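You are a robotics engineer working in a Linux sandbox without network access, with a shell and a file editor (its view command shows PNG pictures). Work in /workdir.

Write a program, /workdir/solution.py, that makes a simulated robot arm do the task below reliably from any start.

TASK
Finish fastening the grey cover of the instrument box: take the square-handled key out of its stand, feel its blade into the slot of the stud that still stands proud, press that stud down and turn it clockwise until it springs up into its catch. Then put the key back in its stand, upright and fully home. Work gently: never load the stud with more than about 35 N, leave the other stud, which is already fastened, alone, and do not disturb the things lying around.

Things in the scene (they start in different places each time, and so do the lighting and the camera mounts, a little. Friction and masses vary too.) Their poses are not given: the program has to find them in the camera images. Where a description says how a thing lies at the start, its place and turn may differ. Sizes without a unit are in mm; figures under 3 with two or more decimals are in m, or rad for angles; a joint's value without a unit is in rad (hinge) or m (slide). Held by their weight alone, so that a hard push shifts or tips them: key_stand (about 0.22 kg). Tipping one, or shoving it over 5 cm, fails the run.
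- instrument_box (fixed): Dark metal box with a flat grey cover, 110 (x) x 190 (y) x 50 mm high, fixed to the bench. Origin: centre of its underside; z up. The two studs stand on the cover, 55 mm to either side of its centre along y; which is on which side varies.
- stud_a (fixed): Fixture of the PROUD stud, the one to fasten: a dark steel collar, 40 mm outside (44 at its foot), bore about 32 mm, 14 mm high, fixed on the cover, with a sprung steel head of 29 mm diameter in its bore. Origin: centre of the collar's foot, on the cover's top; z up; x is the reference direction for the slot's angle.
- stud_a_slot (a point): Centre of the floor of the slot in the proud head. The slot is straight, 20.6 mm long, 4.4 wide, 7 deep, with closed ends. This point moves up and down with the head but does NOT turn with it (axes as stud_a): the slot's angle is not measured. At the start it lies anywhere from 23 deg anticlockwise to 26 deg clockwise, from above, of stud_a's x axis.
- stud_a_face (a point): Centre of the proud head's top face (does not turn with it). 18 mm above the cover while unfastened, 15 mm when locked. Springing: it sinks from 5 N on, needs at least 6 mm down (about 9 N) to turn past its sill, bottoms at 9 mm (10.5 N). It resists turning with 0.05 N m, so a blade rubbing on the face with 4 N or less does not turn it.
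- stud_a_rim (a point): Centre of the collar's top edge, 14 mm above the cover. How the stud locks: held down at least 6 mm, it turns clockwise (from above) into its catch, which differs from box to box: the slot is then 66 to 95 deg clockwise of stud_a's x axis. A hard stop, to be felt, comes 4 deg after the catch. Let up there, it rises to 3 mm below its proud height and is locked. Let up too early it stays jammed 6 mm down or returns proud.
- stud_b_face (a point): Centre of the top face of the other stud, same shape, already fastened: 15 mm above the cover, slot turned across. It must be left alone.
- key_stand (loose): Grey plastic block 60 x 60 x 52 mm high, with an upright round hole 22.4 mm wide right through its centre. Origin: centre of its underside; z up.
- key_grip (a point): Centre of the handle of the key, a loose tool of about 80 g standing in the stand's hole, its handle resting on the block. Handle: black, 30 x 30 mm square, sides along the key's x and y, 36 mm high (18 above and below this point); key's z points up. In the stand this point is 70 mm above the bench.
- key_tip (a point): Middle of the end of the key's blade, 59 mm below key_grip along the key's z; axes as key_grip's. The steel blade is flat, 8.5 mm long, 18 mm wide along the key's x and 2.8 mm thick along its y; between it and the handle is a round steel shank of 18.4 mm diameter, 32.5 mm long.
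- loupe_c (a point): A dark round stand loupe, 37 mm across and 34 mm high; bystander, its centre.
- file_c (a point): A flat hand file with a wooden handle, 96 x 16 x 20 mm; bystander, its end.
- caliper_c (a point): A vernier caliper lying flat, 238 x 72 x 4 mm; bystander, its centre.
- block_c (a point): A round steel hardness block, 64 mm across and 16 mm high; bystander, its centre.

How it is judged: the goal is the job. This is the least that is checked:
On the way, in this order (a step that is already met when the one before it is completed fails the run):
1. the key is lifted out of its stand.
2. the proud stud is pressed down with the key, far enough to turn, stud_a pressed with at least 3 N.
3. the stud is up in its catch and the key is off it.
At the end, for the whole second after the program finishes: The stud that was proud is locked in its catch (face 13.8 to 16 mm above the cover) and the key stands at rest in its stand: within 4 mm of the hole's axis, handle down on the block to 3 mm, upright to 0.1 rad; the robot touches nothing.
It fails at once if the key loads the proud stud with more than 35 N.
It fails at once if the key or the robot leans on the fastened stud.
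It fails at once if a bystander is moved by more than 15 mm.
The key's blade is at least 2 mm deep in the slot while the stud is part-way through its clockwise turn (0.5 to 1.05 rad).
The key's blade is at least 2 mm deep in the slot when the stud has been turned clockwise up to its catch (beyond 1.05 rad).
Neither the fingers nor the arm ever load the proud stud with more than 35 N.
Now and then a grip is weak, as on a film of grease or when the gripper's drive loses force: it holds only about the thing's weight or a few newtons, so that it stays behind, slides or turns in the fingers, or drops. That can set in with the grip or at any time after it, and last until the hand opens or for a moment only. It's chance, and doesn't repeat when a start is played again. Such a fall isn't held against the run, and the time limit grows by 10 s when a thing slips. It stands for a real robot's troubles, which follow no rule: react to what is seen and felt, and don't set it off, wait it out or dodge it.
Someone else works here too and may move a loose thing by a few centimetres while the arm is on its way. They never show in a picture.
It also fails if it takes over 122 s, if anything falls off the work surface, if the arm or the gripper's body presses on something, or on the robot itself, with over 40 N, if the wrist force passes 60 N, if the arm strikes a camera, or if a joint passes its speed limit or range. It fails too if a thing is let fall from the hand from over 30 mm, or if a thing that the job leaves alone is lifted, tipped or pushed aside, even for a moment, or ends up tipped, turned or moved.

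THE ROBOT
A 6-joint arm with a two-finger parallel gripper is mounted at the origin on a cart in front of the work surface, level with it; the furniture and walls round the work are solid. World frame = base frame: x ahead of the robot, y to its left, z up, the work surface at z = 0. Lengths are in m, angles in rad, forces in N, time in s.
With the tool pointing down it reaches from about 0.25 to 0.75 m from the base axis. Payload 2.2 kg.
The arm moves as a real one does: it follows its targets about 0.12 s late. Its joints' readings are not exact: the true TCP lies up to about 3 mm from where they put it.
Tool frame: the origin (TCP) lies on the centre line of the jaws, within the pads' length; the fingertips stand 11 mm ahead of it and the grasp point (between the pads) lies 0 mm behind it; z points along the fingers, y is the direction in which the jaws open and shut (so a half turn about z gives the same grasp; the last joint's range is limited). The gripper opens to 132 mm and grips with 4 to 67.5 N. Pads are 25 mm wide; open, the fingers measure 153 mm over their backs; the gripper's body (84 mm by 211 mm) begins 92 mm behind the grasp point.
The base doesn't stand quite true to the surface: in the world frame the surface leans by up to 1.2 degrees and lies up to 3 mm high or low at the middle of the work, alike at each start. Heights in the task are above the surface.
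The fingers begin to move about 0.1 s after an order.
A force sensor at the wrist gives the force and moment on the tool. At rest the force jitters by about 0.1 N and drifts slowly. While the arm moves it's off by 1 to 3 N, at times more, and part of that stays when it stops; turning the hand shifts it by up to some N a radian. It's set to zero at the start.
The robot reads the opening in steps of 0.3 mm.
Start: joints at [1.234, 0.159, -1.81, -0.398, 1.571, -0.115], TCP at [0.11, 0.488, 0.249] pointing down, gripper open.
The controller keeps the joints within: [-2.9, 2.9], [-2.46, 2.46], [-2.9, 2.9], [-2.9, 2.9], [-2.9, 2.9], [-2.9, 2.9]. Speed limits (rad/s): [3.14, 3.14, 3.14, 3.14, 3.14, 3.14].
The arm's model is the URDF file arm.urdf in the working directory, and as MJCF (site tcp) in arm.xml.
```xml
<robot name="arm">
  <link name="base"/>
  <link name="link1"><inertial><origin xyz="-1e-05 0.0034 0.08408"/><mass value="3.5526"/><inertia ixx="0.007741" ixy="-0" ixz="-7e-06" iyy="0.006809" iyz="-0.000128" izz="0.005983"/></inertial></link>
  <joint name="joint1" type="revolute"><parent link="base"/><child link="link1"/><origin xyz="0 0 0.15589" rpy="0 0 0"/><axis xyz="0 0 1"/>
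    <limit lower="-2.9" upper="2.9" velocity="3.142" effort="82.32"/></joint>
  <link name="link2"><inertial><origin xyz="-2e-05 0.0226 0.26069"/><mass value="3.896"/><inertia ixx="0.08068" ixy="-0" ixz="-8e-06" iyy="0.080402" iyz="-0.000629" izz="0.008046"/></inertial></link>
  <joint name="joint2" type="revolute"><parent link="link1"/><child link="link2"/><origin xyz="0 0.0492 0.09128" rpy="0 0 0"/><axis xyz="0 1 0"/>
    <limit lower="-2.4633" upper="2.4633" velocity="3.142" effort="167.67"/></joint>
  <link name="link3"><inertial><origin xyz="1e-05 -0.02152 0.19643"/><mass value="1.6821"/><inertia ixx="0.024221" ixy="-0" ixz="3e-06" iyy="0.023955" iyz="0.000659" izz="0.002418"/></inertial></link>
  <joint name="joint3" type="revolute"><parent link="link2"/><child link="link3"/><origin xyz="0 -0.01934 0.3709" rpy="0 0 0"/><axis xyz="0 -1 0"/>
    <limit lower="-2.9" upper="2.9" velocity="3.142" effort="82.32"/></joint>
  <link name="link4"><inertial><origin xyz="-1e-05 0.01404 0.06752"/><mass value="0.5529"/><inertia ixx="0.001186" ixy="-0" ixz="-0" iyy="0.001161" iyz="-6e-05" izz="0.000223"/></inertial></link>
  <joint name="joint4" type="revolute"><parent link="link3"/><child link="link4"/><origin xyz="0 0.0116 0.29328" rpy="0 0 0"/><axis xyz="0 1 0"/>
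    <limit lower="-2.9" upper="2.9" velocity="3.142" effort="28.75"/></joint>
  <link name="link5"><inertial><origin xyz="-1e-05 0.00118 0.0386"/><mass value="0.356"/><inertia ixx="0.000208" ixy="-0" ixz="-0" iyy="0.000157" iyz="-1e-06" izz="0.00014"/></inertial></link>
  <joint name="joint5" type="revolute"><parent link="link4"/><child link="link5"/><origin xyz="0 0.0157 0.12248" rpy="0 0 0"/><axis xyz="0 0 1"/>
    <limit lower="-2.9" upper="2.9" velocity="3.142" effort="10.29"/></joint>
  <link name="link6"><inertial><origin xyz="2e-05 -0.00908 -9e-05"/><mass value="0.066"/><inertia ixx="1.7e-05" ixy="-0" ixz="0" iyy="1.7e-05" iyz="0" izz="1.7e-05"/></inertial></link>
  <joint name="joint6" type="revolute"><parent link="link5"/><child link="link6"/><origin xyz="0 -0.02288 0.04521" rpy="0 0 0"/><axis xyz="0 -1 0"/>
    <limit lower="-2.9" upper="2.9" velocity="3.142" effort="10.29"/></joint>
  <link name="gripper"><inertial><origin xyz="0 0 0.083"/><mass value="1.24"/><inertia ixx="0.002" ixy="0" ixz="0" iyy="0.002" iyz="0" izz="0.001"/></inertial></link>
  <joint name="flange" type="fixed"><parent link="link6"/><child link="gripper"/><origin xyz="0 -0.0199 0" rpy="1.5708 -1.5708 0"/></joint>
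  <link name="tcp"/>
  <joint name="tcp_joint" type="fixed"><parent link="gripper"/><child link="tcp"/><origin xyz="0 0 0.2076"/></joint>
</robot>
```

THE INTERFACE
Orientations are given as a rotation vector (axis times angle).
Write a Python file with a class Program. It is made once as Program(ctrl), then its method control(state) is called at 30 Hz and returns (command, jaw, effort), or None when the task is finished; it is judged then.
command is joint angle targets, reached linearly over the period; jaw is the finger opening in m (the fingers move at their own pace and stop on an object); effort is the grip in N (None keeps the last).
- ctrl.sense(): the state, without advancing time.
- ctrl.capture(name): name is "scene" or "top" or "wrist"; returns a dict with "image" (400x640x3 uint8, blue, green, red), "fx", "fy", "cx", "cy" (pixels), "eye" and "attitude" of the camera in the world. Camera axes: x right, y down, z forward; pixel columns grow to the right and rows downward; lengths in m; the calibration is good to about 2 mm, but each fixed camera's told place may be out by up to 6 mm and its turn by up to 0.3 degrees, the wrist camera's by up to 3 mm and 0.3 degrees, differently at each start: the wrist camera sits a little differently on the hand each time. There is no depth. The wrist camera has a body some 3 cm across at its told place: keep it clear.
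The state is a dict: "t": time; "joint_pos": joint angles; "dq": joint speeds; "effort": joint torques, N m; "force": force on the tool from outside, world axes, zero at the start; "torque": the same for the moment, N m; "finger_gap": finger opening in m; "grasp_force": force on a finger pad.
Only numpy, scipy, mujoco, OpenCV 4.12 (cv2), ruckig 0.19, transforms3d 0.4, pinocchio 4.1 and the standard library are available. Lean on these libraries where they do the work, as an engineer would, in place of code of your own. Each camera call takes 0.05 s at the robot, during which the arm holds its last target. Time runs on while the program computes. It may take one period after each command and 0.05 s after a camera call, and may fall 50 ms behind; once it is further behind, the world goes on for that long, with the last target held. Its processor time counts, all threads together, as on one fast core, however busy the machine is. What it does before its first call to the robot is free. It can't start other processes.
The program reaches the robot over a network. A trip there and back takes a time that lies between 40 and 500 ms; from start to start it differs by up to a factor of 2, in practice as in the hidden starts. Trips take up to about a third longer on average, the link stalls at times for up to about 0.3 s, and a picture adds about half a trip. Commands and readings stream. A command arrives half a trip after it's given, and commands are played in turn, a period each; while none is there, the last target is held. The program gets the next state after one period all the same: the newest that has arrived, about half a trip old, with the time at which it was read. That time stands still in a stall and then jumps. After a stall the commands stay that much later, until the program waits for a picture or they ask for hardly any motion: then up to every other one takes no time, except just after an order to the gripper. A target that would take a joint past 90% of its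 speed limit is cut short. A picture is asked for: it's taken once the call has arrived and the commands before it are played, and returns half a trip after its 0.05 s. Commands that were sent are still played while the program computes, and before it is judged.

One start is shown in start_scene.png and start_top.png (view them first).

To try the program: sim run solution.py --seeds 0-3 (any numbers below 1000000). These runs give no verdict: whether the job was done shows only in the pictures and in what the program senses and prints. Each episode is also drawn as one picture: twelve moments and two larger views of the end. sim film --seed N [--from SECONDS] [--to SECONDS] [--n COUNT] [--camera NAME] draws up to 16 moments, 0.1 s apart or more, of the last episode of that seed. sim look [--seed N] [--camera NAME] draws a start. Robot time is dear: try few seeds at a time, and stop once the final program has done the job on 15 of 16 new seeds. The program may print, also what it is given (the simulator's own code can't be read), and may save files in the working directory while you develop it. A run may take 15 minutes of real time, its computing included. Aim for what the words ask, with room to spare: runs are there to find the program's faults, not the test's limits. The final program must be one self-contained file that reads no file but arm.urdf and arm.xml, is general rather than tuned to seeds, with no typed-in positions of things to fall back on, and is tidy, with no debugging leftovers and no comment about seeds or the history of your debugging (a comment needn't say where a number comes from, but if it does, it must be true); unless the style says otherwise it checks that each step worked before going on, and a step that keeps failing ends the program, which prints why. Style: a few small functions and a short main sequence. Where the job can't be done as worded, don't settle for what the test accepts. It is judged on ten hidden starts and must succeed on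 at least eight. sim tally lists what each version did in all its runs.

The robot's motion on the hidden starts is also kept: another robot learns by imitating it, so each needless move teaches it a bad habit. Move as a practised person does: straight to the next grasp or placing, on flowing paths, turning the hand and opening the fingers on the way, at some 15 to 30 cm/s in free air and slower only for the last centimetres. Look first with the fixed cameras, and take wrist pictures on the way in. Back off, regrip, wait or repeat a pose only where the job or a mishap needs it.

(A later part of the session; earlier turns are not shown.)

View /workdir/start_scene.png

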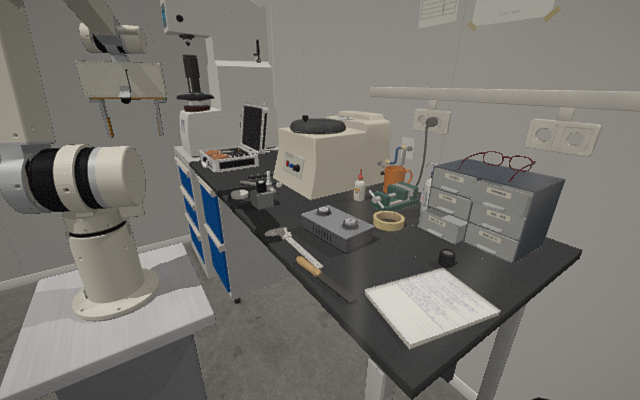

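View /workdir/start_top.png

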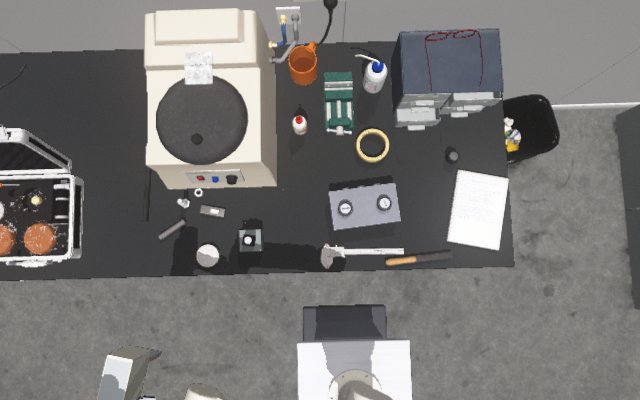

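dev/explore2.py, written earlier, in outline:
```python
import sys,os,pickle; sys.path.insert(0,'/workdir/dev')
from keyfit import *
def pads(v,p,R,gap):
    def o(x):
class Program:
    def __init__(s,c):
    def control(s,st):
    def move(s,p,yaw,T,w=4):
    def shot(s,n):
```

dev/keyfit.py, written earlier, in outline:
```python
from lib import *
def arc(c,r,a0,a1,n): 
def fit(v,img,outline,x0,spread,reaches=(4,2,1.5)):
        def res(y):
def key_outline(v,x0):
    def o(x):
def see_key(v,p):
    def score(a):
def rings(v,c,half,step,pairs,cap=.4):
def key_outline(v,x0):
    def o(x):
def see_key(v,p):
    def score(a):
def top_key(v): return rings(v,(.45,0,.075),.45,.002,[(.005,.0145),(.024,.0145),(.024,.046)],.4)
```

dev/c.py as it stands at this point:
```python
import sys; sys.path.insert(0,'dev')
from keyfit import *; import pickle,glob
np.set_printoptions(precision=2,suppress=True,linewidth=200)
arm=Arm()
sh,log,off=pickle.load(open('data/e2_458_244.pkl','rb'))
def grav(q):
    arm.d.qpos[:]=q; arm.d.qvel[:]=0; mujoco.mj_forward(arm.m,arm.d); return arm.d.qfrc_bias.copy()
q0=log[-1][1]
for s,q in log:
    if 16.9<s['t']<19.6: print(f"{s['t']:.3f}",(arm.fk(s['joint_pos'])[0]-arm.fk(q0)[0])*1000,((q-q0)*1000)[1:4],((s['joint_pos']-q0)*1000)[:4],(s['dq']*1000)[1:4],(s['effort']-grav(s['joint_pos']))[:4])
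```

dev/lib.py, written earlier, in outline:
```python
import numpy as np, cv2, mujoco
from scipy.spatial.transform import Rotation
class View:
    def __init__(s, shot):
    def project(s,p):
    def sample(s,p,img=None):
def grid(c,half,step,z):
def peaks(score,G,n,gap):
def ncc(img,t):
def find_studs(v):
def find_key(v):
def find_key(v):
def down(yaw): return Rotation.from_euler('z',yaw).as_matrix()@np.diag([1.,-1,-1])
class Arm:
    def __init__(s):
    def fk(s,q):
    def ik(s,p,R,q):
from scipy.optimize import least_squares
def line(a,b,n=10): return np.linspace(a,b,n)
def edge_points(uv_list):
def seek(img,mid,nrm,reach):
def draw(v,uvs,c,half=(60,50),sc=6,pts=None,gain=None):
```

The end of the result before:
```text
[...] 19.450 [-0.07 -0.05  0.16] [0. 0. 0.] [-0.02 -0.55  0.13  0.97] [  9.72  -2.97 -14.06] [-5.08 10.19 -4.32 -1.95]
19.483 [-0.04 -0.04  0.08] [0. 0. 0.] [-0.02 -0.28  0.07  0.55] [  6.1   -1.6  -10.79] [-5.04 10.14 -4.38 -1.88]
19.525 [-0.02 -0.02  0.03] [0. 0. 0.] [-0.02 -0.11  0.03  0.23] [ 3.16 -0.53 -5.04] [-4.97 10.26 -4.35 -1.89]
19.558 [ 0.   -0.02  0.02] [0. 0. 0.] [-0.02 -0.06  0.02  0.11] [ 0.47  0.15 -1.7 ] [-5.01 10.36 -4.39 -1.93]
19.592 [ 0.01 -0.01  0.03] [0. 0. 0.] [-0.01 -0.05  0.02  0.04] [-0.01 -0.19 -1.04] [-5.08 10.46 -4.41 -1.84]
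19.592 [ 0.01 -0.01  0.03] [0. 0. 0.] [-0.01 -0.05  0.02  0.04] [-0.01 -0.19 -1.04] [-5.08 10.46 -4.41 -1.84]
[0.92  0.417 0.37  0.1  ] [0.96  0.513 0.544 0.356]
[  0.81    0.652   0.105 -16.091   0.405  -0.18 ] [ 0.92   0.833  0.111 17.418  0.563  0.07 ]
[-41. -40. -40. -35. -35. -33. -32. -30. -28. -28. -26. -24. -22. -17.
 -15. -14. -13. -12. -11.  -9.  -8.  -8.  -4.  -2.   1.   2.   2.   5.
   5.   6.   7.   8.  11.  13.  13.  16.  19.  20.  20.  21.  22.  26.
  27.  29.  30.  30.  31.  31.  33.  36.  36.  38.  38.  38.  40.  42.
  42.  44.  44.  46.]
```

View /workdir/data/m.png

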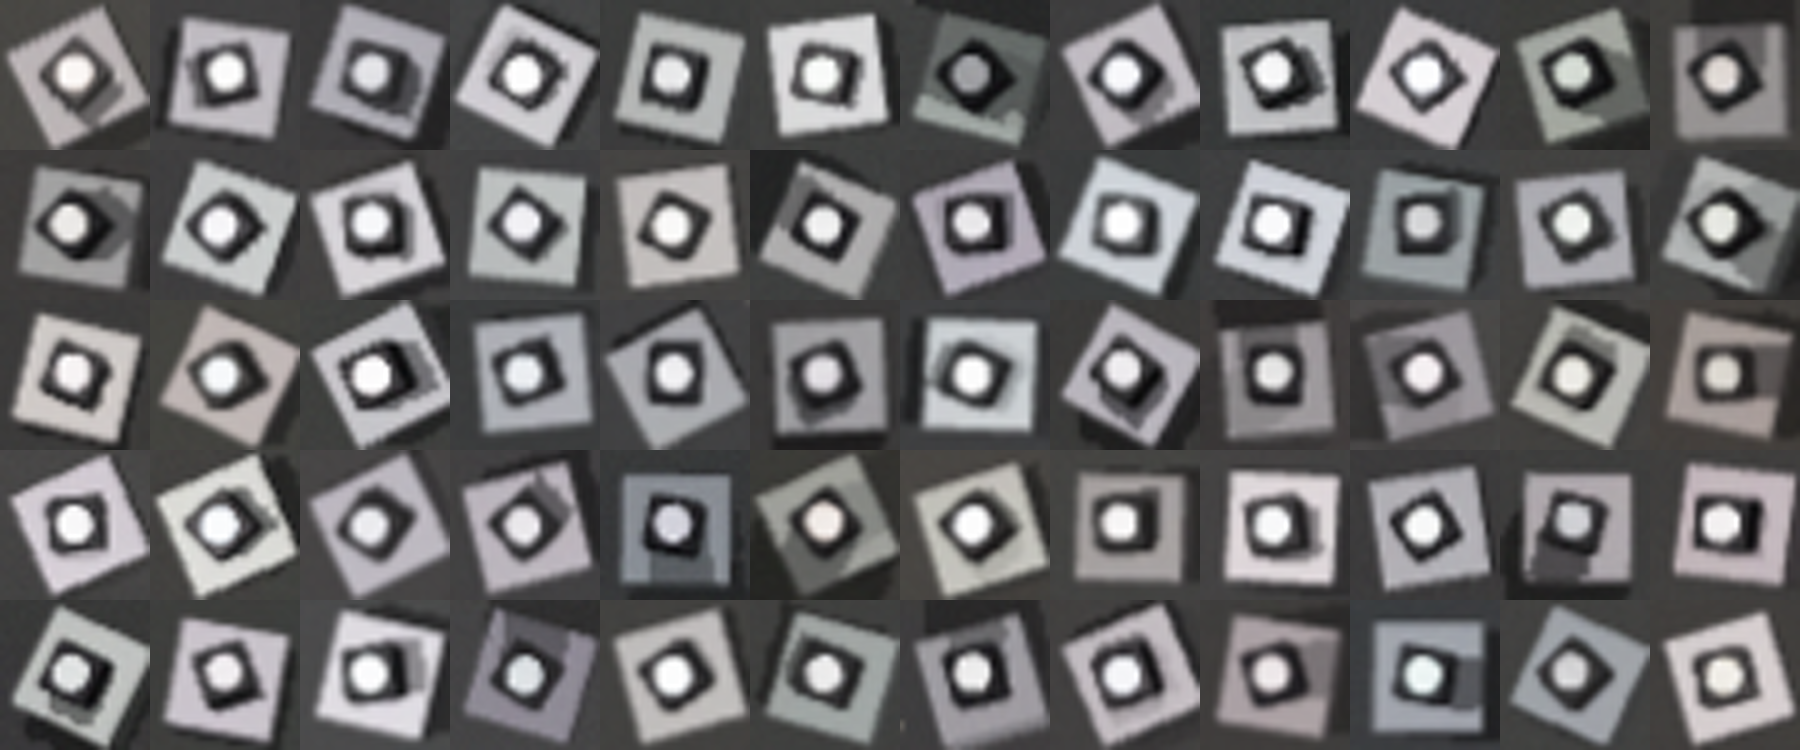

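```bash
cd /workdir; cat > dev/ident.py <<'E'
import sys,os,pickle; sys.path.insert(0,'/workdir/dev')
from explore2 import *
import explore2
class Program(explore2.Program):
    def main(s):
        s.key=[0,0]
        yield from s.move([.5,0,.25],0,2.6,0)
        yield from s.move([.5,0,.2],0,1,30)
        for k in (1,-1,2.5,-2.5):
            s.q=s.q+k*np.array([.002,-.002,.002,.002,.004,.004])
            for i in range(50): yield
E
sim run dev/ident.py --seeds 8; mv data/e2_0_0.pkl data/ident.pkl; cat > dev/c.py <<'E'
import sys; sys.path.insert(0,'dev')
from keyfit import *; import pickle,glob
np.set_printoptions(precision=2,suppress=True,linewidth=200)
arm=Arm()
def grav(q):
    arm.d.qpos[:]=q; arm.d.qvel[:]=0; mujoco.mj_forward(arm.m,arm.d); return arm.d.qfrc_bias.copy()
sh,log,off=pickle.load(open('data/ident.pkl','rb')); log=[l for l in log if l[0]['t']>3.9]; t=[l[0]['t'] for l in log]; q0=log[-1][1]
S=[]
for j in (0,1,2,3,5):
    S+=[(f'q{j+1}',[[(l[0]['joint_pos']-q0)[j]*1e3,(l[1]-q0)[j]*1e3] for l in log]),(f'tau{j+1}',[(l[0]['effort']-grav(l[0]['joint_pos']))[j] for l in log])]
plot(t,S,'data/p.png',H=150)
sh,log,off=pickle.load(open('data/e2_424_154.pkl','rb'))
for s,q in log:
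    if 18.9<s['t']<19 or 7<s['t']<7.8: print(s['t'],(q-s['joint_pos'])*1e3,s['effort']-grav(s['joint_pos']))
E
python3 dev/c.py
```

View /workdir/data/p.png

```text
seed 8: ran (12.76 s)
  peaks (forces smoothed over 0.04 s; joint_speed as a share of its limit): {'wrist_N': 1.36, 'joint_speed': 0.37}
seed 8 drawn, picture: /workdir/pics/film_9_8.png
1 run
7.5417 [ 0.16 -0.24 -0.08  0.44  0.01 -0.02] [-3.07  6.94 -5.52 -0.77  0.03 -0.76]
7.575 [ 0.16 -0.84  0.09  1.2   0.01 -0.02] [-2.94  6.92 -5.44 -0.75  0.02 -0.73]
7.65 [ 0.16 -2.34  0.5   3.13  0.01 -0.02] [-2.9   6.83 -5.54 -0.72  0.02 -0.71]
7.675 [ 0.16 -5.07  1.27  6.62  0.01 -0.02] [-2.9   6.8  -5.57 -0.67 -0.01 -0.69]
7.7083 [ 0.16 -9.22  2.45 11.96  0.01 -0.02] [-2.96  6.89 -5.51 -0.69  0.05 -0.76]
7.7417 [  0.16 -14.92   4.12  19.32   0.01  -0.02] [-2.91  6.81 -5.56 -0.68  0.06 -0.8 ]
7.7833 [  0.16 -22.19   6.31  28.78   0.01  -0.02] [-2.89  6.77 -5.56 -0.7   0.05 -0.77]
18.9167 [  0.47  12.22 -21.62  31.13   0.41  -0.01] [ -4.67  38.69 -26.83  10.14   0.21  -0.7 ]
18.9333 [  0.47  12.2  -21.61  31.18   0.41  -0.01] [ -4.6   38.75 -26.75  10.04   0.23  -0.65]
18.9583 [  0.47  12.19 -21.59  31.23   0.4   -0.01] [ -4.66  38.86 -26.8   10.05   0.19  -0.68]
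18.9917 [  0.47  12.19 -21.57  31.27   0.4   -0.  ] [ -4.65  38.88 -26.82  10.09   0.13  -0.73]
```

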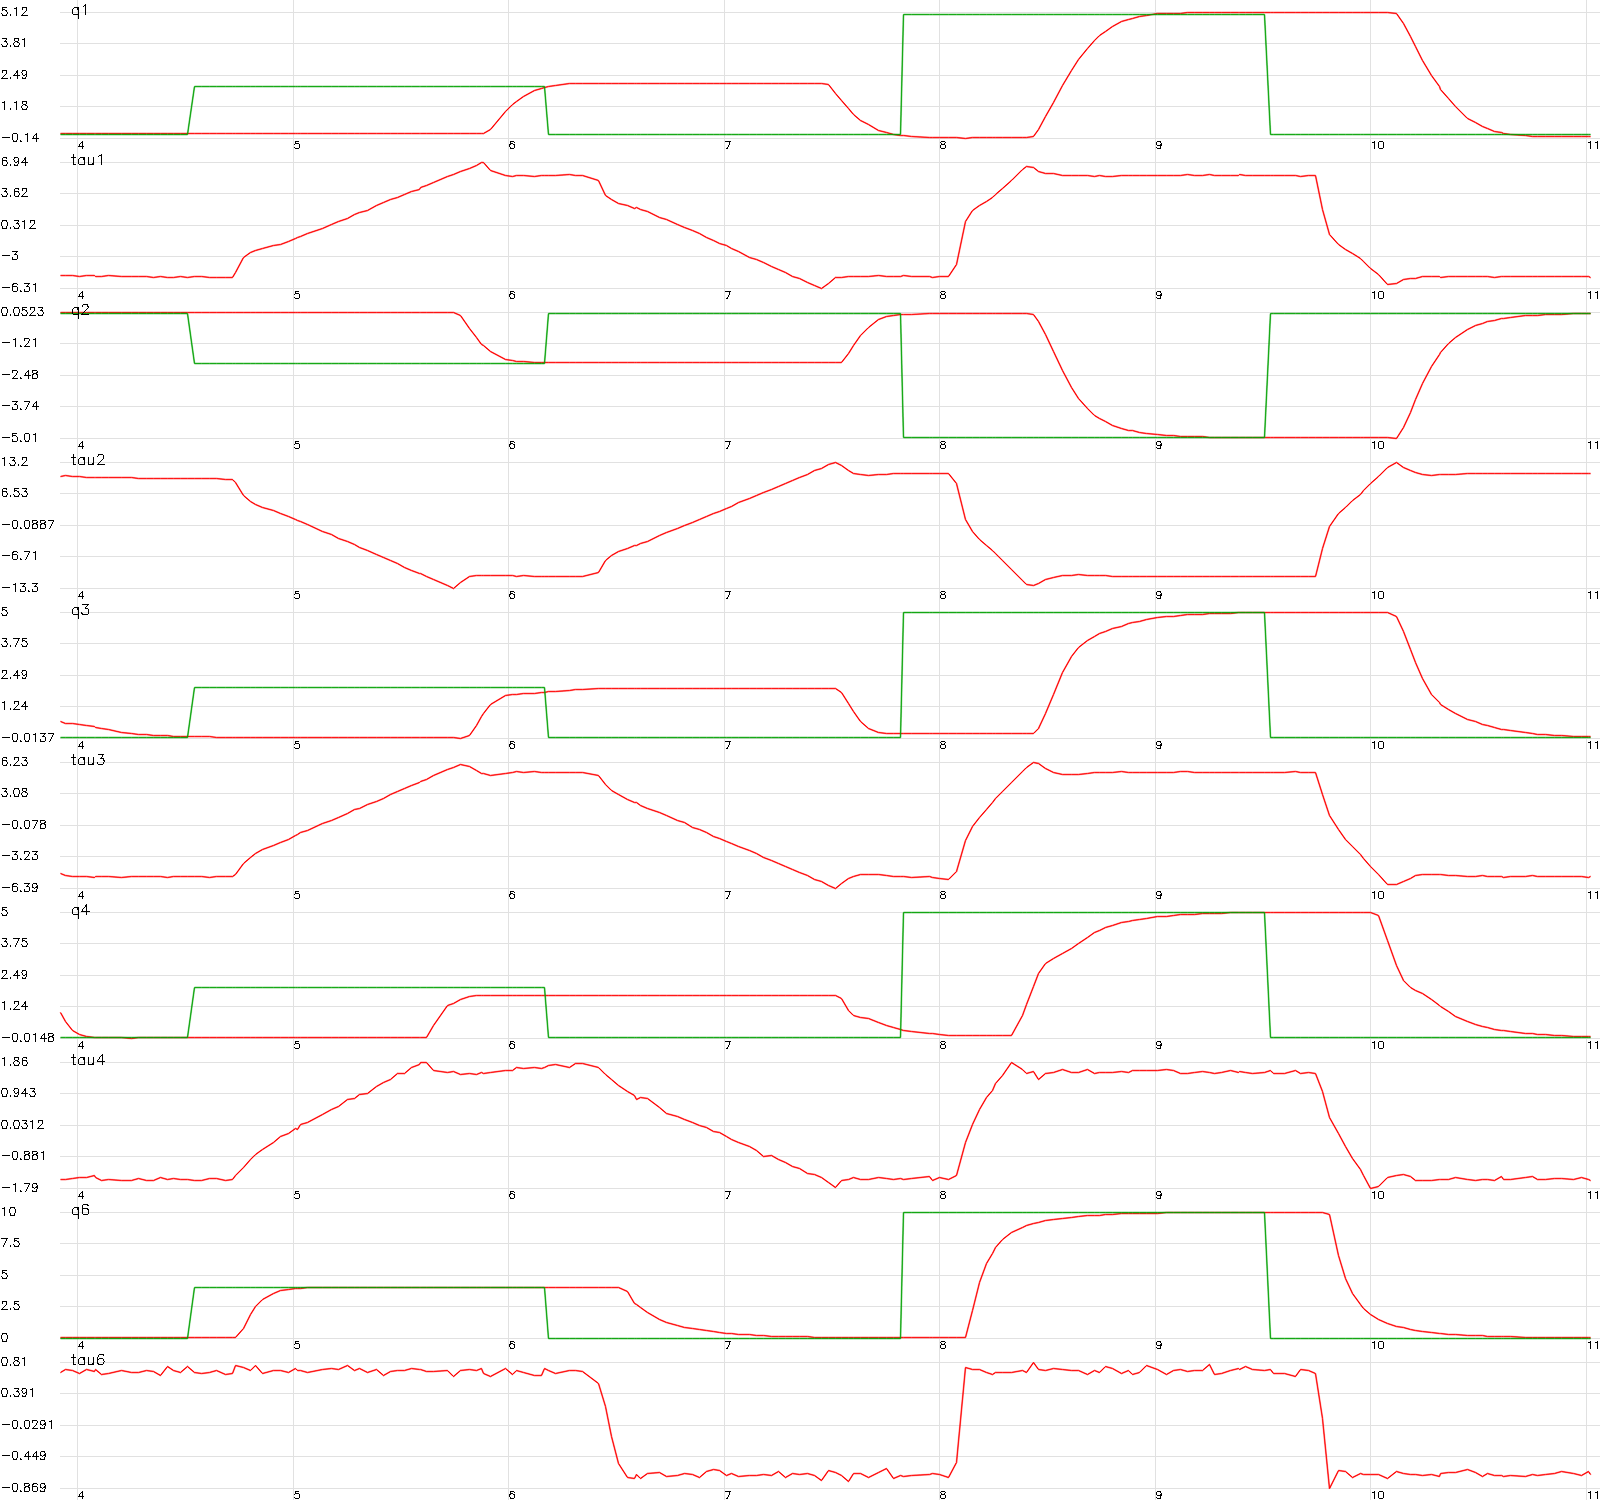

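```bash
cd /workdir; cat > solution.py <<'E'
"""Fasten the proud quarter-turn stud of the instrument box with the key, then put the key back."""
import cv2
import mujoco
import numpy as np
from ruckig import InputParameter, OutputParameter, Result, Ruckig, Synchronization
from scipy.optimize import least_squares
from scipy.spatial.transform import Rotation

PERIOD = 1 / 30
MM, DEG = 1e-3, np.pi / 180
UP = np.array([0.0, 0.0, 1.0])

# Sizes of the things
GRIP_HEIGHT, HANDLE, HANDLE_HALF_HEIGHT, CAP_RADIUS = 70 * MM, 30 * MM, 18 * MM, 10.2 * MM
KEY_LENGTH, BLADE_LENGTH, SHANK_RADIUS = 59 * MM, 8.5 * MM, 9.2 * MM
STAND_HEIGHT, HOLE_RADIUS = 52 * MM, 11.2 * MM
COVER_HEIGHT, STUD_SPACING, PROUD, LOCKED, SLOT_DEPTH = 50 * MM, 110 * MM, 18 * MM, 15 * MM, 7 * MM

# The robot
FRICTION_LAG = np.array([4.3, 4.3, 4.3, 4.3, 0, 0]) * 1e-3   # joint error that overcomes friction
INTEGRATOR_TIME = 0.23
GRIP_FORCE, JAW_OPEN, JAW_SHUT = 25.0, 56 * MM, 15 * MM
FAST = 0.24
CARRY_HEIGHT = 100 * MM


class Failed(Exception):
    """A step did not work."""


# ---------------------------------------------------------------- geometry

def heading(angle):
    return np.array([np.cos(angle), np.sin(angle), 0.0])


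def hand_rotation(yaw, pitch=0.0):
    return Rotation.from_euler("ZY", [yaw, pitch]).as_matrix() @ np.diag([1.0, -1.0, -1.0])


def wrap(angle, period):
    return (angle + period / 2) % period - period / 2


def arc(centre, radius, start, stop, count=25):
    a = np.linspace(start, stop, count)
    return centre + radius * np.c_[np.cos(a), np.sin(a), 0 * a]


def bearing(vector):
    return np.arctan2(vector[1], vector[0])


# ---------------------------------------------------------------- pictures

class View:
    """A picture and the pose of its camera."""

    def __init__(self, shot):
        self.colour = shot["image"].astype(np.float32)
        self.grey = self.colour.mean(axis=2)
        self.lens = np.array([[shot["fx"], 0, shot["cx"]], [0, shot["fy"], shot["cy"]], [0, 0, 1]])
        self.eye = np.array(shot["eye"], float)
        self.axes = Rotation.from_rotvec(shot["attitude"]).as_matrix()
        self.hand = self.hand_axes = None

    def project(self, points):
        rays = (points - self.eye) @ self.axes @ self.lens.T
        return rays[..., :2] / rays[..., 2:]

    def shade(self, points):
        """Log brightness at a 2-D array of points; its differences hardly change in shadow."""
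        return np.log(pixels(self.grey, self.project(points)) + 10)

    def from_hand(self, points):
        return self.hand + points @ self.hand_axes.T


def pixels(image, uv):
    return cv2.remap(image, uv.astype(np.float32), None, cv2.INTER_LINEAR, borderMode=cv2.BORDER_REPLICATE)


def find_rings(view, centre, reach, step, radii, contrast):
    """Best (score, point)s on a level plane that show, all round, each (bright, dark) pair of radii."""
    ticks = np.arange(-reach, reach + step / 2, step)
    grid = centre + np.stack(np.meshgrid(ticks, ticks, [0.0]), axis=-1)[:, :, 0]
    shade, size = view.shade(grid), len(ticks)
    score = np.zeros_like(shade)
    for pair in radii:
        for angle in np.arange(16) * np.pi / 8:
            bright, dark = (cv2.getRectSubPix(shade, (size, size), (size - 1) / 2 + r / step * heading(angle)[:2])
                            for r in pair)
            score += np.clip((bright - dark) / contrast, -1, 1) / (16 * len(radii))
    score = cv2.GaussianBlur(score, (0, 0), 1)
    peak = score == cv2.dilate(score, np.ones((9, 9)))
    return [(score[peak][i], grid[peak][i]) for i in np.argsort(-score[peak])[:5]]


def edges(view, curves):
    """Pixel positions along the curves, and normals towards their bright (right-hand) side."""
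    curves = [view.project(curve) for curve in curves]
    along = np.vstack([np.diff(c, axis=0) for c in curves])
    normals = along[:, ::-1] * [-1, 1] / np.linalg.norm(along, axis=1, keepdims=True)
    return np.vstack([(c[1:] + c[:-1]) / 2 for c in curves]), normals


def snap(image, spots, normals, reach):
    """Move each spot along its normal to the steepest rise in brightness; also say where one was found."""
    steps = np.arange(-reach - 1, reach + 1.01, 0.25)
    profile = pixels(image, spots[:, None] + steps[:, None] * normals[:, None])
    rise = cv2.GaussianBlur(profile[:, 6:] - profile[:, :-6], (3, 1), 0)
    best = np.argmax(rise[:, 1:-1], axis=1) + 1
    before, top, after = (rise[np.arange(len(rise)), best + k] for k in (-1, 0, 1))
    shift = steps[best + 3] + 0.125 * np.clip((before - after) / np.minimum(before - 2 * top + after, -1e-6), -1, 1)
    return spots + shift[:, None] * normals, (top >= np.maximum(before, after)) & (top > 3)


def fit(sights, guess, spread, reaches=(4, 2, 1.5)):
    """Fit parameters so that each (view, outline(parameters)) lies on edges; returns them and the share that does."""
    guess = x = np.array(guess, float)
    for reach in reaches:
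        found = []
        for view, outline in sights:
            spots, normals = edges(view, outline(x))
            found.append((normals, *snap(view.grey, spots, normals, reach)))

        def misses(y):
            return np.concatenate([((edges(view, outline(y))[0] - spots) * normals).sum(axis=1)[seen]
                                   for (view, outline), (normals, spots, seen) in zip(sights, found)])

        def cost(y):
            miss = misses(y) * 4 / reach
            return np.r_[np.sign(miss) * np.sqrt(np.log1p(miss ** 2)), (y - guess) / spread]

        x = least_squares(cost, x, x_scale=spread, max_nfev=6).x
    return x, np.sum(np.abs(misses(x)) < 0.7) / sum(len(seen) for _, _, seen in found)


# ---------------------------------------------------------------- outlines of the things

def pad_outline(gap):
    """Silhouettes of the two orange finger pads, in the tool frame."""
    curves = []
    for side in (-1, 1):
        inner, outer = side * (gap / MM / 2 - 0.9), side * (gap / MM / 2 + 1.7)
        corners = MM * (np.array([[-11.2, inner, -25], [-11.2, inner, 4.8], [11.2, inner, 4.8], [11.2, outer, 4.8],
                                  [11.2, outer, -53.3], [0, outer, -53.3]]) + [1.4, -0.4, 0])
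        for k, (count, trim) in enumerate([(15, 1), (15, 1), (8, 2), (19, 1), (11, 1)]):
            curves.append(np.linspace(corners[k], corners[k + 1], count)[trim:-trim][::side])
    return curves


def handle_outline(centre, yaw, eye):
    """Cap and silhouette of the handle of an upright key."""
    curves = [arc(centre + HANDLE_HALF_HEIGHT * UP, CAP_RADIUS, 2 * np.pi, 0, 41)]
    for side in yaw + np.arange(4) * np.pi / 2:
        facing = (eye - centre) @ heading(side) > HANDLE / 2
        middle = centre + 14 * MM * heading(side) + HANDLE_HALF_HEIGHT * (-UP if facing else UP)
        half = 10 * MM * heading(side + np.pi / 2)
        curves.append(np.linspace(middle - half, middle + half, 12))
    return curves


def held_key_outline(grip, pitch, with_shank):
    """Cap, front edge of the handle and end of the shank of the key between the fingers, in the tool frame."""
    curves = [arc(-HANDLE_HALF_HEIGHT * UP, CAP_RADIUS, 0, 2 * np.pi, 41),
              np.linspace([14.6, 10, 16.8], [14.6, -10, 16.8], 9) * MM]
    if with_shank:
        end = (KEY_LENGTH - BLADE_LENGTH) * UP
        curves += [arc(end, SHANK_RADIUS, a * DEG, b * DEG, 6) for a, b in ((25, 5), (-25, -50))]
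    axes = Rotation.from_euler("y", pitch).as_matrix()
    return [grip + curve @ axes.T for curve in curves]


def stud_outline(foot, height, eye):
    """Far edge of a stud's head and silhouette of its collar."""
    near = bearing(eye - foot)
    far = near + np.pi
    return [arc(foot + height * UP, 14.3 * MM, far + 1.6, far - 1.6),
            arc(foot + 0.7 * MM * UP, 21.4 * MM, near - 1.5, near + 1.5),
            arc(foot + 12.9 * MM * UP, 19.5 * MM, far - 0.8, far + 0.8, 13)]


def stud_front_outline(foot, yaw):
    """What shows of the proud stud in front of the key's handle."""
    return [arc(foot + 0.7 * MM * UP, 21.4 * MM, yaw - 1.7, yaw + 1.7, 41),
            arc(foot + PROUD * UP, 14.3 * MM, yaw + 1.9, yaw + 1.3, 7),
            arc(foot + PROUD * UP, 14.3 * MM, yaw - 1.3, yaw - 1.9, 7)]


# ---------------------------------------------------------------- finding the things

def camera_shift(view, gap):
    """How far the wrist camera sits from its told place, in the tool frame, by where it sees the pads."""
    view.grey = view.colour[..., 2] - view.colour[..., 0]
    pads = pad_outline(gap)
    shift, match = fit([(view, lambda x: [view.from_hand(c - x) for c in pads])],
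                       np.zeros(3), np.full(3, 2 * MM), (8, 4, 2, 1.5))
    if match < 0.5:
        raise Failed("the finger pads are not seen in the wrist picture")
    return shift


def survey(view):
    """Rough places of the key's grip and of the studs' feet, from above."""
    ahead = np.array([0.45, 0, 0])
    score, key = find_rings(view, ahead + 75 * MM * UP, 0.45, 2 * MM,
                            MM * np.array([(5, 14.5), (24, 14.5), (24, 46)]), 0.4)[0]
    heads = find_rings(view, ahead + (COVER_HEIGHT + LOCKED) * UP, 0.45, 2 * MM,
                       MM * np.array([(10, 18), (26, 18)]), 0.3)
    pairs = [(sa + sb, a, b) for sa, a in heads for sb, b in heads
             if a[1] > b[1] and abs(np.linalg.norm(a - b) - STUD_SPACING) < 9 * MM]
    if score < 0.6 or not pairs:
        raise Failed("the key and the two studs are not all seen from above")
    return np.r_[key[:2], GRIP_HEIGHT], np.array(max(pairs, key=lambda pair: pair[0])[1:]) - LOCKED * UP


def see_key(view, near, reach=80 * MM):
    """Grip point and yaw (to a quarter turn) of an upright key, or None."""
    score, cap = find_rings(view, near + HANDLE_HALF_HEIGHT * UP, reach, MM, [(8 * MM, 12 * MM)], 0.6)[0]
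    centre = cap - HANDLE_HALF_HEIGHT * UP

    def contrast(yaw):
        spots, normals = edges(view, handle_outline(centre, yaw, view.eye)[1:])
        inside, outside = np.log(pixels(view.grey, np.array([spots - 1.5 * normals, spots + 1.5 * normals])) + 10)
        return np.mean(outside - inside)

    yaw = max(np.arange(-45, 45, 3) * DEG, key=contrast)
    x, match = fit([(view, lambda x: handle_outline(x[:3], x[3], view.eye))],
                   [*centre, yaw], [5 * MM, 5 * MM, 1 * MM, 0.2])
    print("key", score, match, x)
    return (x[:3], x[3]) if score > 0.7 else None


def see_held_key(view, with_shank=False):
    """Grip point and pitch of the key in the tool frame."""
    def sight(x):
        return [view.from_hand(c) for c in held_key_outline(x[:3], x[3], with_shank)]
    x, match = fit([(view, sight)], np.zeros(4), [3 * MM, 1 * MM, 3 * MM, 0.3 * DEG])
    print("held", x * [1e3, 1e3, 1e3, 1 / DEG], match)
    return x[:3], x[3]


def slot_evidence(view, face, angles):
    """Strength and direction of the best dark band through the middle of a stud's face."""
    along, across = np.meshgrid(np.linspace(-8, 8, 17) * MM, np.arange(-24, 25) * MM / 4)
    strengths = []
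    for angle in angles:
        shade = view.shade(face + along[..., None] * heading(angle) + across[..., None] * heading(angle + np.pi / 2))
        strengths.append(max((np.minimum(shade[14 - w:35 - w], shade[14 + w:35 + w]) - shade[14:35]).mean(axis=1).max()
                             for w in (5, 8, 12)))
    strengths = np.array(strengths)
    weights = np.maximum(strengths - strengths.max() + 0.2 * np.ptp(strengths), 0)
    return strengths.max(), np.average(angles, weights=weights)


def see_studs(view, rough):
    """Foot of the proud stud, direction of its slot, and direction of the box's x axis."""
    feet = []
    for foot in rough:
        _, head = find_rings(view, foot + LOCKED * UP, 35 * MM, MM, MM * np.array([(11, 17), (26, 17)]), 0.3)[0]
        x, match = fit([(view, lambda x: stud_outline(x[:3], x[3], view.eye))],
                       [*(head - LOCKED * UP), 16.5 * MM], [4 * MM, 4 * MM, 0.1 * MM, 1.5 * MM], (5, 3, 2, 1.5))
        print("stud", x * 1e3, match)
        feet.append(x[:3])
    if abs(np.linalg.norm(feet[0] - feet[1]) - STUD_SPACING) > 5 * MM:
        raise Failed("the studs are not seen in the wrist picture")
    box = bearing(feet[0] - feet[1]) - np.pi / 2
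    undone = [slot_evidence(view, foot + PROUD * UP, box + np.arange(-34, 32) * DEG) for foot in feet]
    done = [slot_evidence(view, foot + LOCKED * UP, box + np.arange(-102, -60, 2) * DEG) for foot in feet]
    print("slots", np.array(undone), np.array(done), box)
    proud = np.argmax([a[0] - b[0] for a, b in zip(undone, done)])
    return feet[proud], undone[proud][1], box


def see_hole(view, near):
    """Centre of the mouth of the stand's hole, or None."""
    score, mouth = find_rings(view, near, 70 * MM, MM, MM * np.array([(14, 9)]), 0.2)[0]
    x, match = fit([(view, lambda x: [arc(x, HOLE_RADIUS, 0, 2 * np.pi, 41)])], mouth, [3 * MM, 3 * MM, 0.2 * MM])
    print("hole", score, match, x)
    return x if score > 0.6 and match > 0.5 else None


# ---------------------------------------------------------------- the robot

class Robot:
    """Moves a point fixed in the hand; its pose is (x, y, z, yaw, pitch). Motions are generators, a step a period."""

    def __init__(self, ctrl):
        self.ctrl, self.state = ctrl, ctrl.sense()
        self.model = mujoco.MjModel.from_xml_path("arm.xml")
        self.data = mujoco.MjData(self.model)
        self.joints = self.command = np.array(self.state["joint_pos"])
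        self.sense_of_motion, self.lead = np.zeros(6), np.zeros(6)
        self.jaw, self.grip_force = self.state["finger_gap"], GRIP_FORCE
        self.point, self.zero = np.zeros(3), np.zeros(6)
        self.planner, self.plan, self.step = Ruckig(5, PERIOD), InputParameter(5), OutputParameter(5)
        self.plan.synchronization = Synchronization.Phase
        self.plan.max_acceleration = [0.7, 0.7, 0.7, 4, 3]
        self.plan.max_jerk = [4, 4, 4, 25, 20]
        place, axes = self.forward(self.joints)
        self.plan.current_position = [*place, bearing(axes[:, 0]), 0]
        self.mount, self.camera_shift = None, np.zeros(3)

    def forward(self, joints):
        self.data.qpos[:] = joints
        mujoco.mj_kinematics(self.model, self.data)
        return self.data.site("tcp").xpos.copy(), self.data.site("tcp").xmat.reshape(3, 3).copy()

    def inverse(self, pose):
        axes = hand_rotation(*pose[3:])
        place, joints, jacobian = pose[:3] - axes @ self.point, self.joints, np.zeros((6, 6))
        for _ in range(3):
            now, now_axes = self.forward(joints)
            mujoco.mj_comPos(self.model, self.data)
            mujoco.mj_jacSite(self.model, self.data, jacobian[:3], jacobian[3:], 0)
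            error = np.r_[place - now, Rotation.from_matrix(axes @ now_axes.T).as_rotvec()]
            joints = joints + np.linalg.lstsq(jacobian, error, rcond=1e-3)[0]
        return joints

    @property
    def pose(self):
        """The commanded pose."""
        return np.array(self.plan.current_position)

    @property
    def felt(self):
        """The measured position and yaw."""
        place, axes = self.forward(self.state["joint_pos"])
        return np.r_[place + axes @ self.point, self.pose[3] + wrap(bearing(axes[:, 1]) + np.pi / 2 - self.pose[3], 2 * np.pi)]

    @property
    def load(self):
        """Force and moment on the hand since the last tare."""
        return np.r_[self.state["force"], self.state["torque"]] - self.zero

    def tare(self):
        self.zero = self.zero + self.load

    def steer(self, point):
        """From now on, poses are those of this point of the tool frame."""
        pose = self.pose
        pose[:3] += hand_rotation(*pose[3:]) @ (point - self.point)
        self.plan.current_position, self.point = pose, point

    def drive(self, joints):
        """Command the joints, with a fading lead that carries a reversing joint through its friction."""
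        moving = np.abs(joints - self.joints) > 2e-5
        sense = np.where(moving, np.sign(joints - self.joints), self.sense_of_motion)
        self.lead = self.lead * np.exp(-PERIOD / INTEGRATOR_TIME) + FRICTION_LAG * (sense - self.sense_of_motion)
        self.joints, self.sense_of_motion, self.command = joints, sense, joints + self.lead

    def go(self, place, yaw=None, pitch=None, speed=FAST, turn=1.6, blend=0.0, sink=0.0, until=None):
        """Move to a pose, or to within `blend` of it, arriving at `sink` m/s downward. True if `until` ended it."""
        pose = self.pose
        self.plan.target_position = [*place, pose[3] if yaw is None else yaw, pose[4] if pitch is None else pitch]
        self.plan.target_velocity = [0, 0, -sink, 0, 0]
        self.plan.max_velocity = [speed, speed, speed, turn, turn]
        while True:
            if until and until():
                return True
            result = self.planner.update(self.plan, self.step)
            self.step.pass_to_input(self.plan)
            self.drive(self.inverse(self.pose))
            yield
            if result != Result.Working or np.linalg.norm(self.pose[:3] - place) < blend:
                return False

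    def halt(self):
        self.plan.current_velocity = self.plan.current_acceleration = [0] * 5

    def wait(self, seconds, until=None):
        """Hold the pose. True if `until` ended it."""
        for _ in range(round(seconds / PERIOD)):
            if until and until():
                return True
            self.drive(self.joints)
            yield
        return False

    def look(self):
        """A wrist picture, with the camera's true place and the hand's pose when it was taken."""
        view = View(self.ctrl.capture("wrist"))
        self.state = self.ctrl.sense()
        if self.mount is None:
            place, axes = self.forward(self.state["joint_pos"])
            self.mount = axes.T @ (view.eye - place), axes.T @ view.axes
        view.hand_axes = view.axes @ self.mount[1].T
        view.hand = view.eye - view.hand_axes @ self.mount[0]
        view.eye += view.hand_axes @ self.camera_shift
        return view


# ---------------------------------------------------------------- the job

class Program:
    def __init__(self, ctrl):
        self.ctrl, self.robot = ctrl, Robot(ctrl)
        self.steps = self.main()

    def control(self, state):
        self.robot.state = state
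        try:
            next(self.steps)
        except StopIteration:
            return None
        except Failed as reason:
            print("Stopped:", reason)
            return None
        return self.robot.command, self.robot.jaw, self.robot.grip_force

    def main(self):
        robot = self.robot
        top = View(self.ctrl.capture("top"))
        self.key, self.studs = survey(top)
        robot.camera_shift = camera_shift(robot.look(), robot.state["finger_gap"])
        print("shift", robot.camera_shift)
        _, yaw = see_key(top, self.key, 20 * MM) or (0, 0)
        yield from self.take_key(yaw)
        yield from self.fasten()
        yield from self.put_back()

    def take_key(self, yaw):
        robot = self.robot
        yield from robot.go(self.key - 20 * MM * heading(yaw) + 75 * MM * UP, yaw)
        self.key, seen = see_key(robot.look(), self.key)
        yaw += wrap(seen - yaw, np.pi / 2)
        robot.jaw = JAW_OPEN
        yield from robot.go(self.key + 30 * MM * UP, yaw, blend=15 * MM)
        yield from robot.go(self.key + MM * UP, yaw, speed=0.08)
        robot.jaw = JAW_SHUT
        yield from robot.wait(1.5, lambda: robot.state["grasp_force"] > 0.6 * GRIP_FORCE)
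        robot.steer(KEY_LENGTH * UP)
        yield from robot.go(np.r_[self.key[:2], CARRY_HEIGHT], speed=0.12, blend=40 * MM)

    def hold(self, view, with_shank=False):
        grip, pitch = see_held_key(view, with_shank)
        self.robot.steer(grip + KEY_LENGTH * np.array([np.sin(pitch), 0, np.cos(pitch)]))

    def fasten(self):
        robot = self.robot
        box = bearing(self.studs[0] - self.studs[1]) - np.pi / 2
        lookout = self.studs[0] - 55 * MM * heading(box) + 55 * MM * heading(box + np.pi / 2)
        yield from robot.go(np.r_[lookout[:2], CARRY_HEIGHT], box)
        side = robot.look()
        self.hold(side)
        foot, slot, box = see_studs(side, self.studs)
        yield from robot.go(foot + (PROUD + 25 * MM) * UP - 6 * MM * heading(slot), slot)
        front = robot.look()
        self.hold(front, True)
        foot, match = fit([(front, lambda x: stud_front_outline(x, slot)),
                           (side, lambda x: stud_outline(x, PROUD, side.eye))], foot, np.full(3, 3 * MM), (5, 3, 2, 1.5))
        print("foot", foot * 1e3, match)
        foot, match = fit([(front, lambda x: stud_front_outline(x, slot))], foot, [2 * MM, 2 * MM, 0.01 * MM], (2, 1.5))
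        print("foot", foot * 1e3, match)
        face = foot + PROUD * UP
        robot.tare()
        yield from robot.go(face + 8 * MM * UP, speed=0.05, sink=0.012)
        touched = yield from robot.go(face - 14 * MM * UP, speed=0.012, until=lambda: robot.load[2] > 3)
        contact = robot.felt
        print("contact", touched, (contact[:3] - face) * 1e3, robot.state["t"])
        if touched and contact[2] < face[2] - SLOT_DEPTH / 2:
            yield from robot.go(np.r_[face[:2], contact[2] - 9.5 * MM], speed=0.012)
            yield from robot.wait(0.6)
            print("pressed", (robot.felt[:3] - contact[:3]) * 1e3, robot.load)
            place = robot.pose[:3]
            twist = robot.load[5]
            yield from robot.go(place, box - 64 * DEG, turn=0.7, until=lambda: robot.load[5] - twist > 0.25)
            stopped = yield from robot.go(place, box - 112 * DEG, turn=5 * DEG, until=lambda: robot.load[5] - twist > 0.2)
            robot.halt()
            print("stop", stopped, (robot.felt[3] - box) / DEG, (robot.pose[3] - box) / DEG, robot.load)
            yield from robot.go(place, robot.felt[3] + 3 * DEG)
            yield from robot.go(face + 2 * MM * UP, speed=0.012)
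        robot.halt()
        yield from robot.go(np.r_[face[:2], CARRY_HEIGHT], speed=0.12, blend=20 * MM)

    def put_back(self):
        robot = self.robot
        mouth = np.r_[self.key[:2], STAND_HEIGHT]
        yield from robot.go(np.r_[mouth[:2] - [15 * MM, 0], 90 * MM], 0)
        view = robot.look()
        self.hold(view)
        mouth = see_hole(view, mouth)
        robot.tare()
        yield from robot.go(mouth + 8 * MM * UP, speed=0.08, sink=0.02)
        hit = yield from robot.go(mouth - 14 * MM * UP, speed=0.02, sink=0.02, until=lambda: robot.load[2] > 4)
        if hit:
            raise Failed("rim")
        yield from robot.go(mouth - 36 * MM * UP, speed=0.06, sink=0.008)
        hit = yield from robot.go(mouth - 46 * MM * UP, speed=0.008, until=lambda: robot.load[2] > 2.5)
        robot.halt()
        print("home", hit, (robot.felt[:3] - mouth) * 1e3)
        yield from robot.go(np.r_[mouth[:2], robot.felt[2]])
        robot.jaw = JAW_OPEN
        yield from robot.wait(1.5, lambda: robot.state["finger_gap"] > HANDLE + 10 * MM)
        yield from robot.go(robot.pose[:3] + 60 * MM * UP)
        see_key(robot.look(), np.r_[mouth[:2], GRIP_HEIGHT])
E
cat > dev/logged.py <<'E'
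import sys,os,pickle,time,traceback; sys.path.insert(0,'/workdir')
import numpy as np
np.set_printoptions(precision=3,suppress=True,linewidth=160)
import solution
class Ctrl:
    def __init__(s,c): s.c=c; s.shots=[]
    def sense(s): return s.c.sense()
    def capture(s,n):
        d=s.c.capture(n); s.shots.append((n,{k:np.copy(v) for k,v in d.items()},s.c.sense())); return d
class Program(solution.Program):
    def __init__(s,c):
        s.log=[]; super().__init__(Ctrl(c))
    def control(s,st):
        try: r=super().control(st)
        except Exception: traceback.print_exc(file=sys.stdout); r=None
        R=s.robot; s.log.append((st,R.command.copy(),R.pose,R.point.copy(),R.jaw))
        if r is None:
            e=s.ctrl.shots[0][1]['eye']; name=f'data/run_{int(abs(e[0])*1e5)}_{int(abs(e[1])*1e5)}.pkl'
            pickle.dump((s.ctrl.shots,s.log),open(name,'wb')); print('log',name)
        return r
E
cat > dev/pl.py <<'E'
import sys; sys.path.insert(0,'dev')
from lib import *; import pickle
arm=Arm(); sh,log=pickle.load(open(sys.argv[1],'rb'))
if len(sys.argv)>2: log=[l for l in log if float(sys.argv[2])<l[0]['t']<float(sys.argv[3])]
t=[l[0]['t'] for l in log]; P=[];Y=[]
for l in log:
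    p,R=arm.fk(l[0]['joint_pos']); P.append(p+R@l[3]); Y.append(np.degrees(np.arctan2(R[1,0],R[0,0])))
P=np.array(P)*1e3; C=np.array([l[2] for l in log]); ref=C[np.argmin(C[:,2]),:2]*1e3
plot(t,[('F',[l[0]['force'] for l in log]),('Tz',[l[0]['torque'][2] for l in log]),('xy',np.clip(P[:,:2]-ref,-5,5)),('z',np.c_[P[:,2],C[:,2]*1e3]),('yaw',np.c_[Y,np.degrees(C[:,3])]),('gap,grip',[[l[0]['finger_gap']*1000,l[0]['grasp_force']] for l in log])],'data/p.png',H=200)
E
sim run dev/logged.py --seeds 6
```

```text
seed 6: ran (35.74 s, 0.27 s of it while the program computed)
  peaks (forces smoothed over 0.04 s; joint_speed as a share of its limit): {'wrist_N': 18.09, 'joint_speed': 0.32}
  printed:
    shift [0.    0.    0.001]
    key 0.9710676 0.8809523809523809 [ 0.459  0.243  0.07  -0.37 ]
    key 0.95726687 0.9880952380952381 [ 0.458  0.244  0.072 -0.338]
    held [-0.401 -0.178  2.71  -0.087] 1.0
    stud [566.976 -72.246  50.028  18.643] 0.9333333333333333
    stud [ 558.919 -183.446   50.033   16.476] 0.9166666666666666
    slots [[ 0.289  0.163]
     [-0.     0.041]] [[ 0.01  -1.394]
     [ 0.103 -1.782]] -0.0723343879299716
    held [-0.551 -0.095  3.158  0.01 ] 0.896551724137931
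    foot [567.124 -71.56   52.933] 0.9375
    foot [567.026 -71.588  52.933] 0.9423076923076923
    contact True [ 1.019  0.097 -6.668] 11.2667
    pressed [ 0.2   -0.075 -8.241] [-2.312  0.214  9.184  0.049  0.577 -0.011]
    stop True -108.82034351775768 -111.5379243581823 [-4.671 -3.251  9.994 -0.637  0.877  0.195]
    held [-0.457 -0.051  2.841 -0.148] 1.0
    hole 0.9970359 1.0 [0.458 0.244 0.052]
    home True [  0.489  -0.063 -40.62 ]
    key 0.9717884 0.7738095238095238 [0.46  0.245 0.071 0.005]
    log data/run_38722_6747.pkl
seed 6 drawn, picture: /workdir/pics/film_10_6.png
1 run
```

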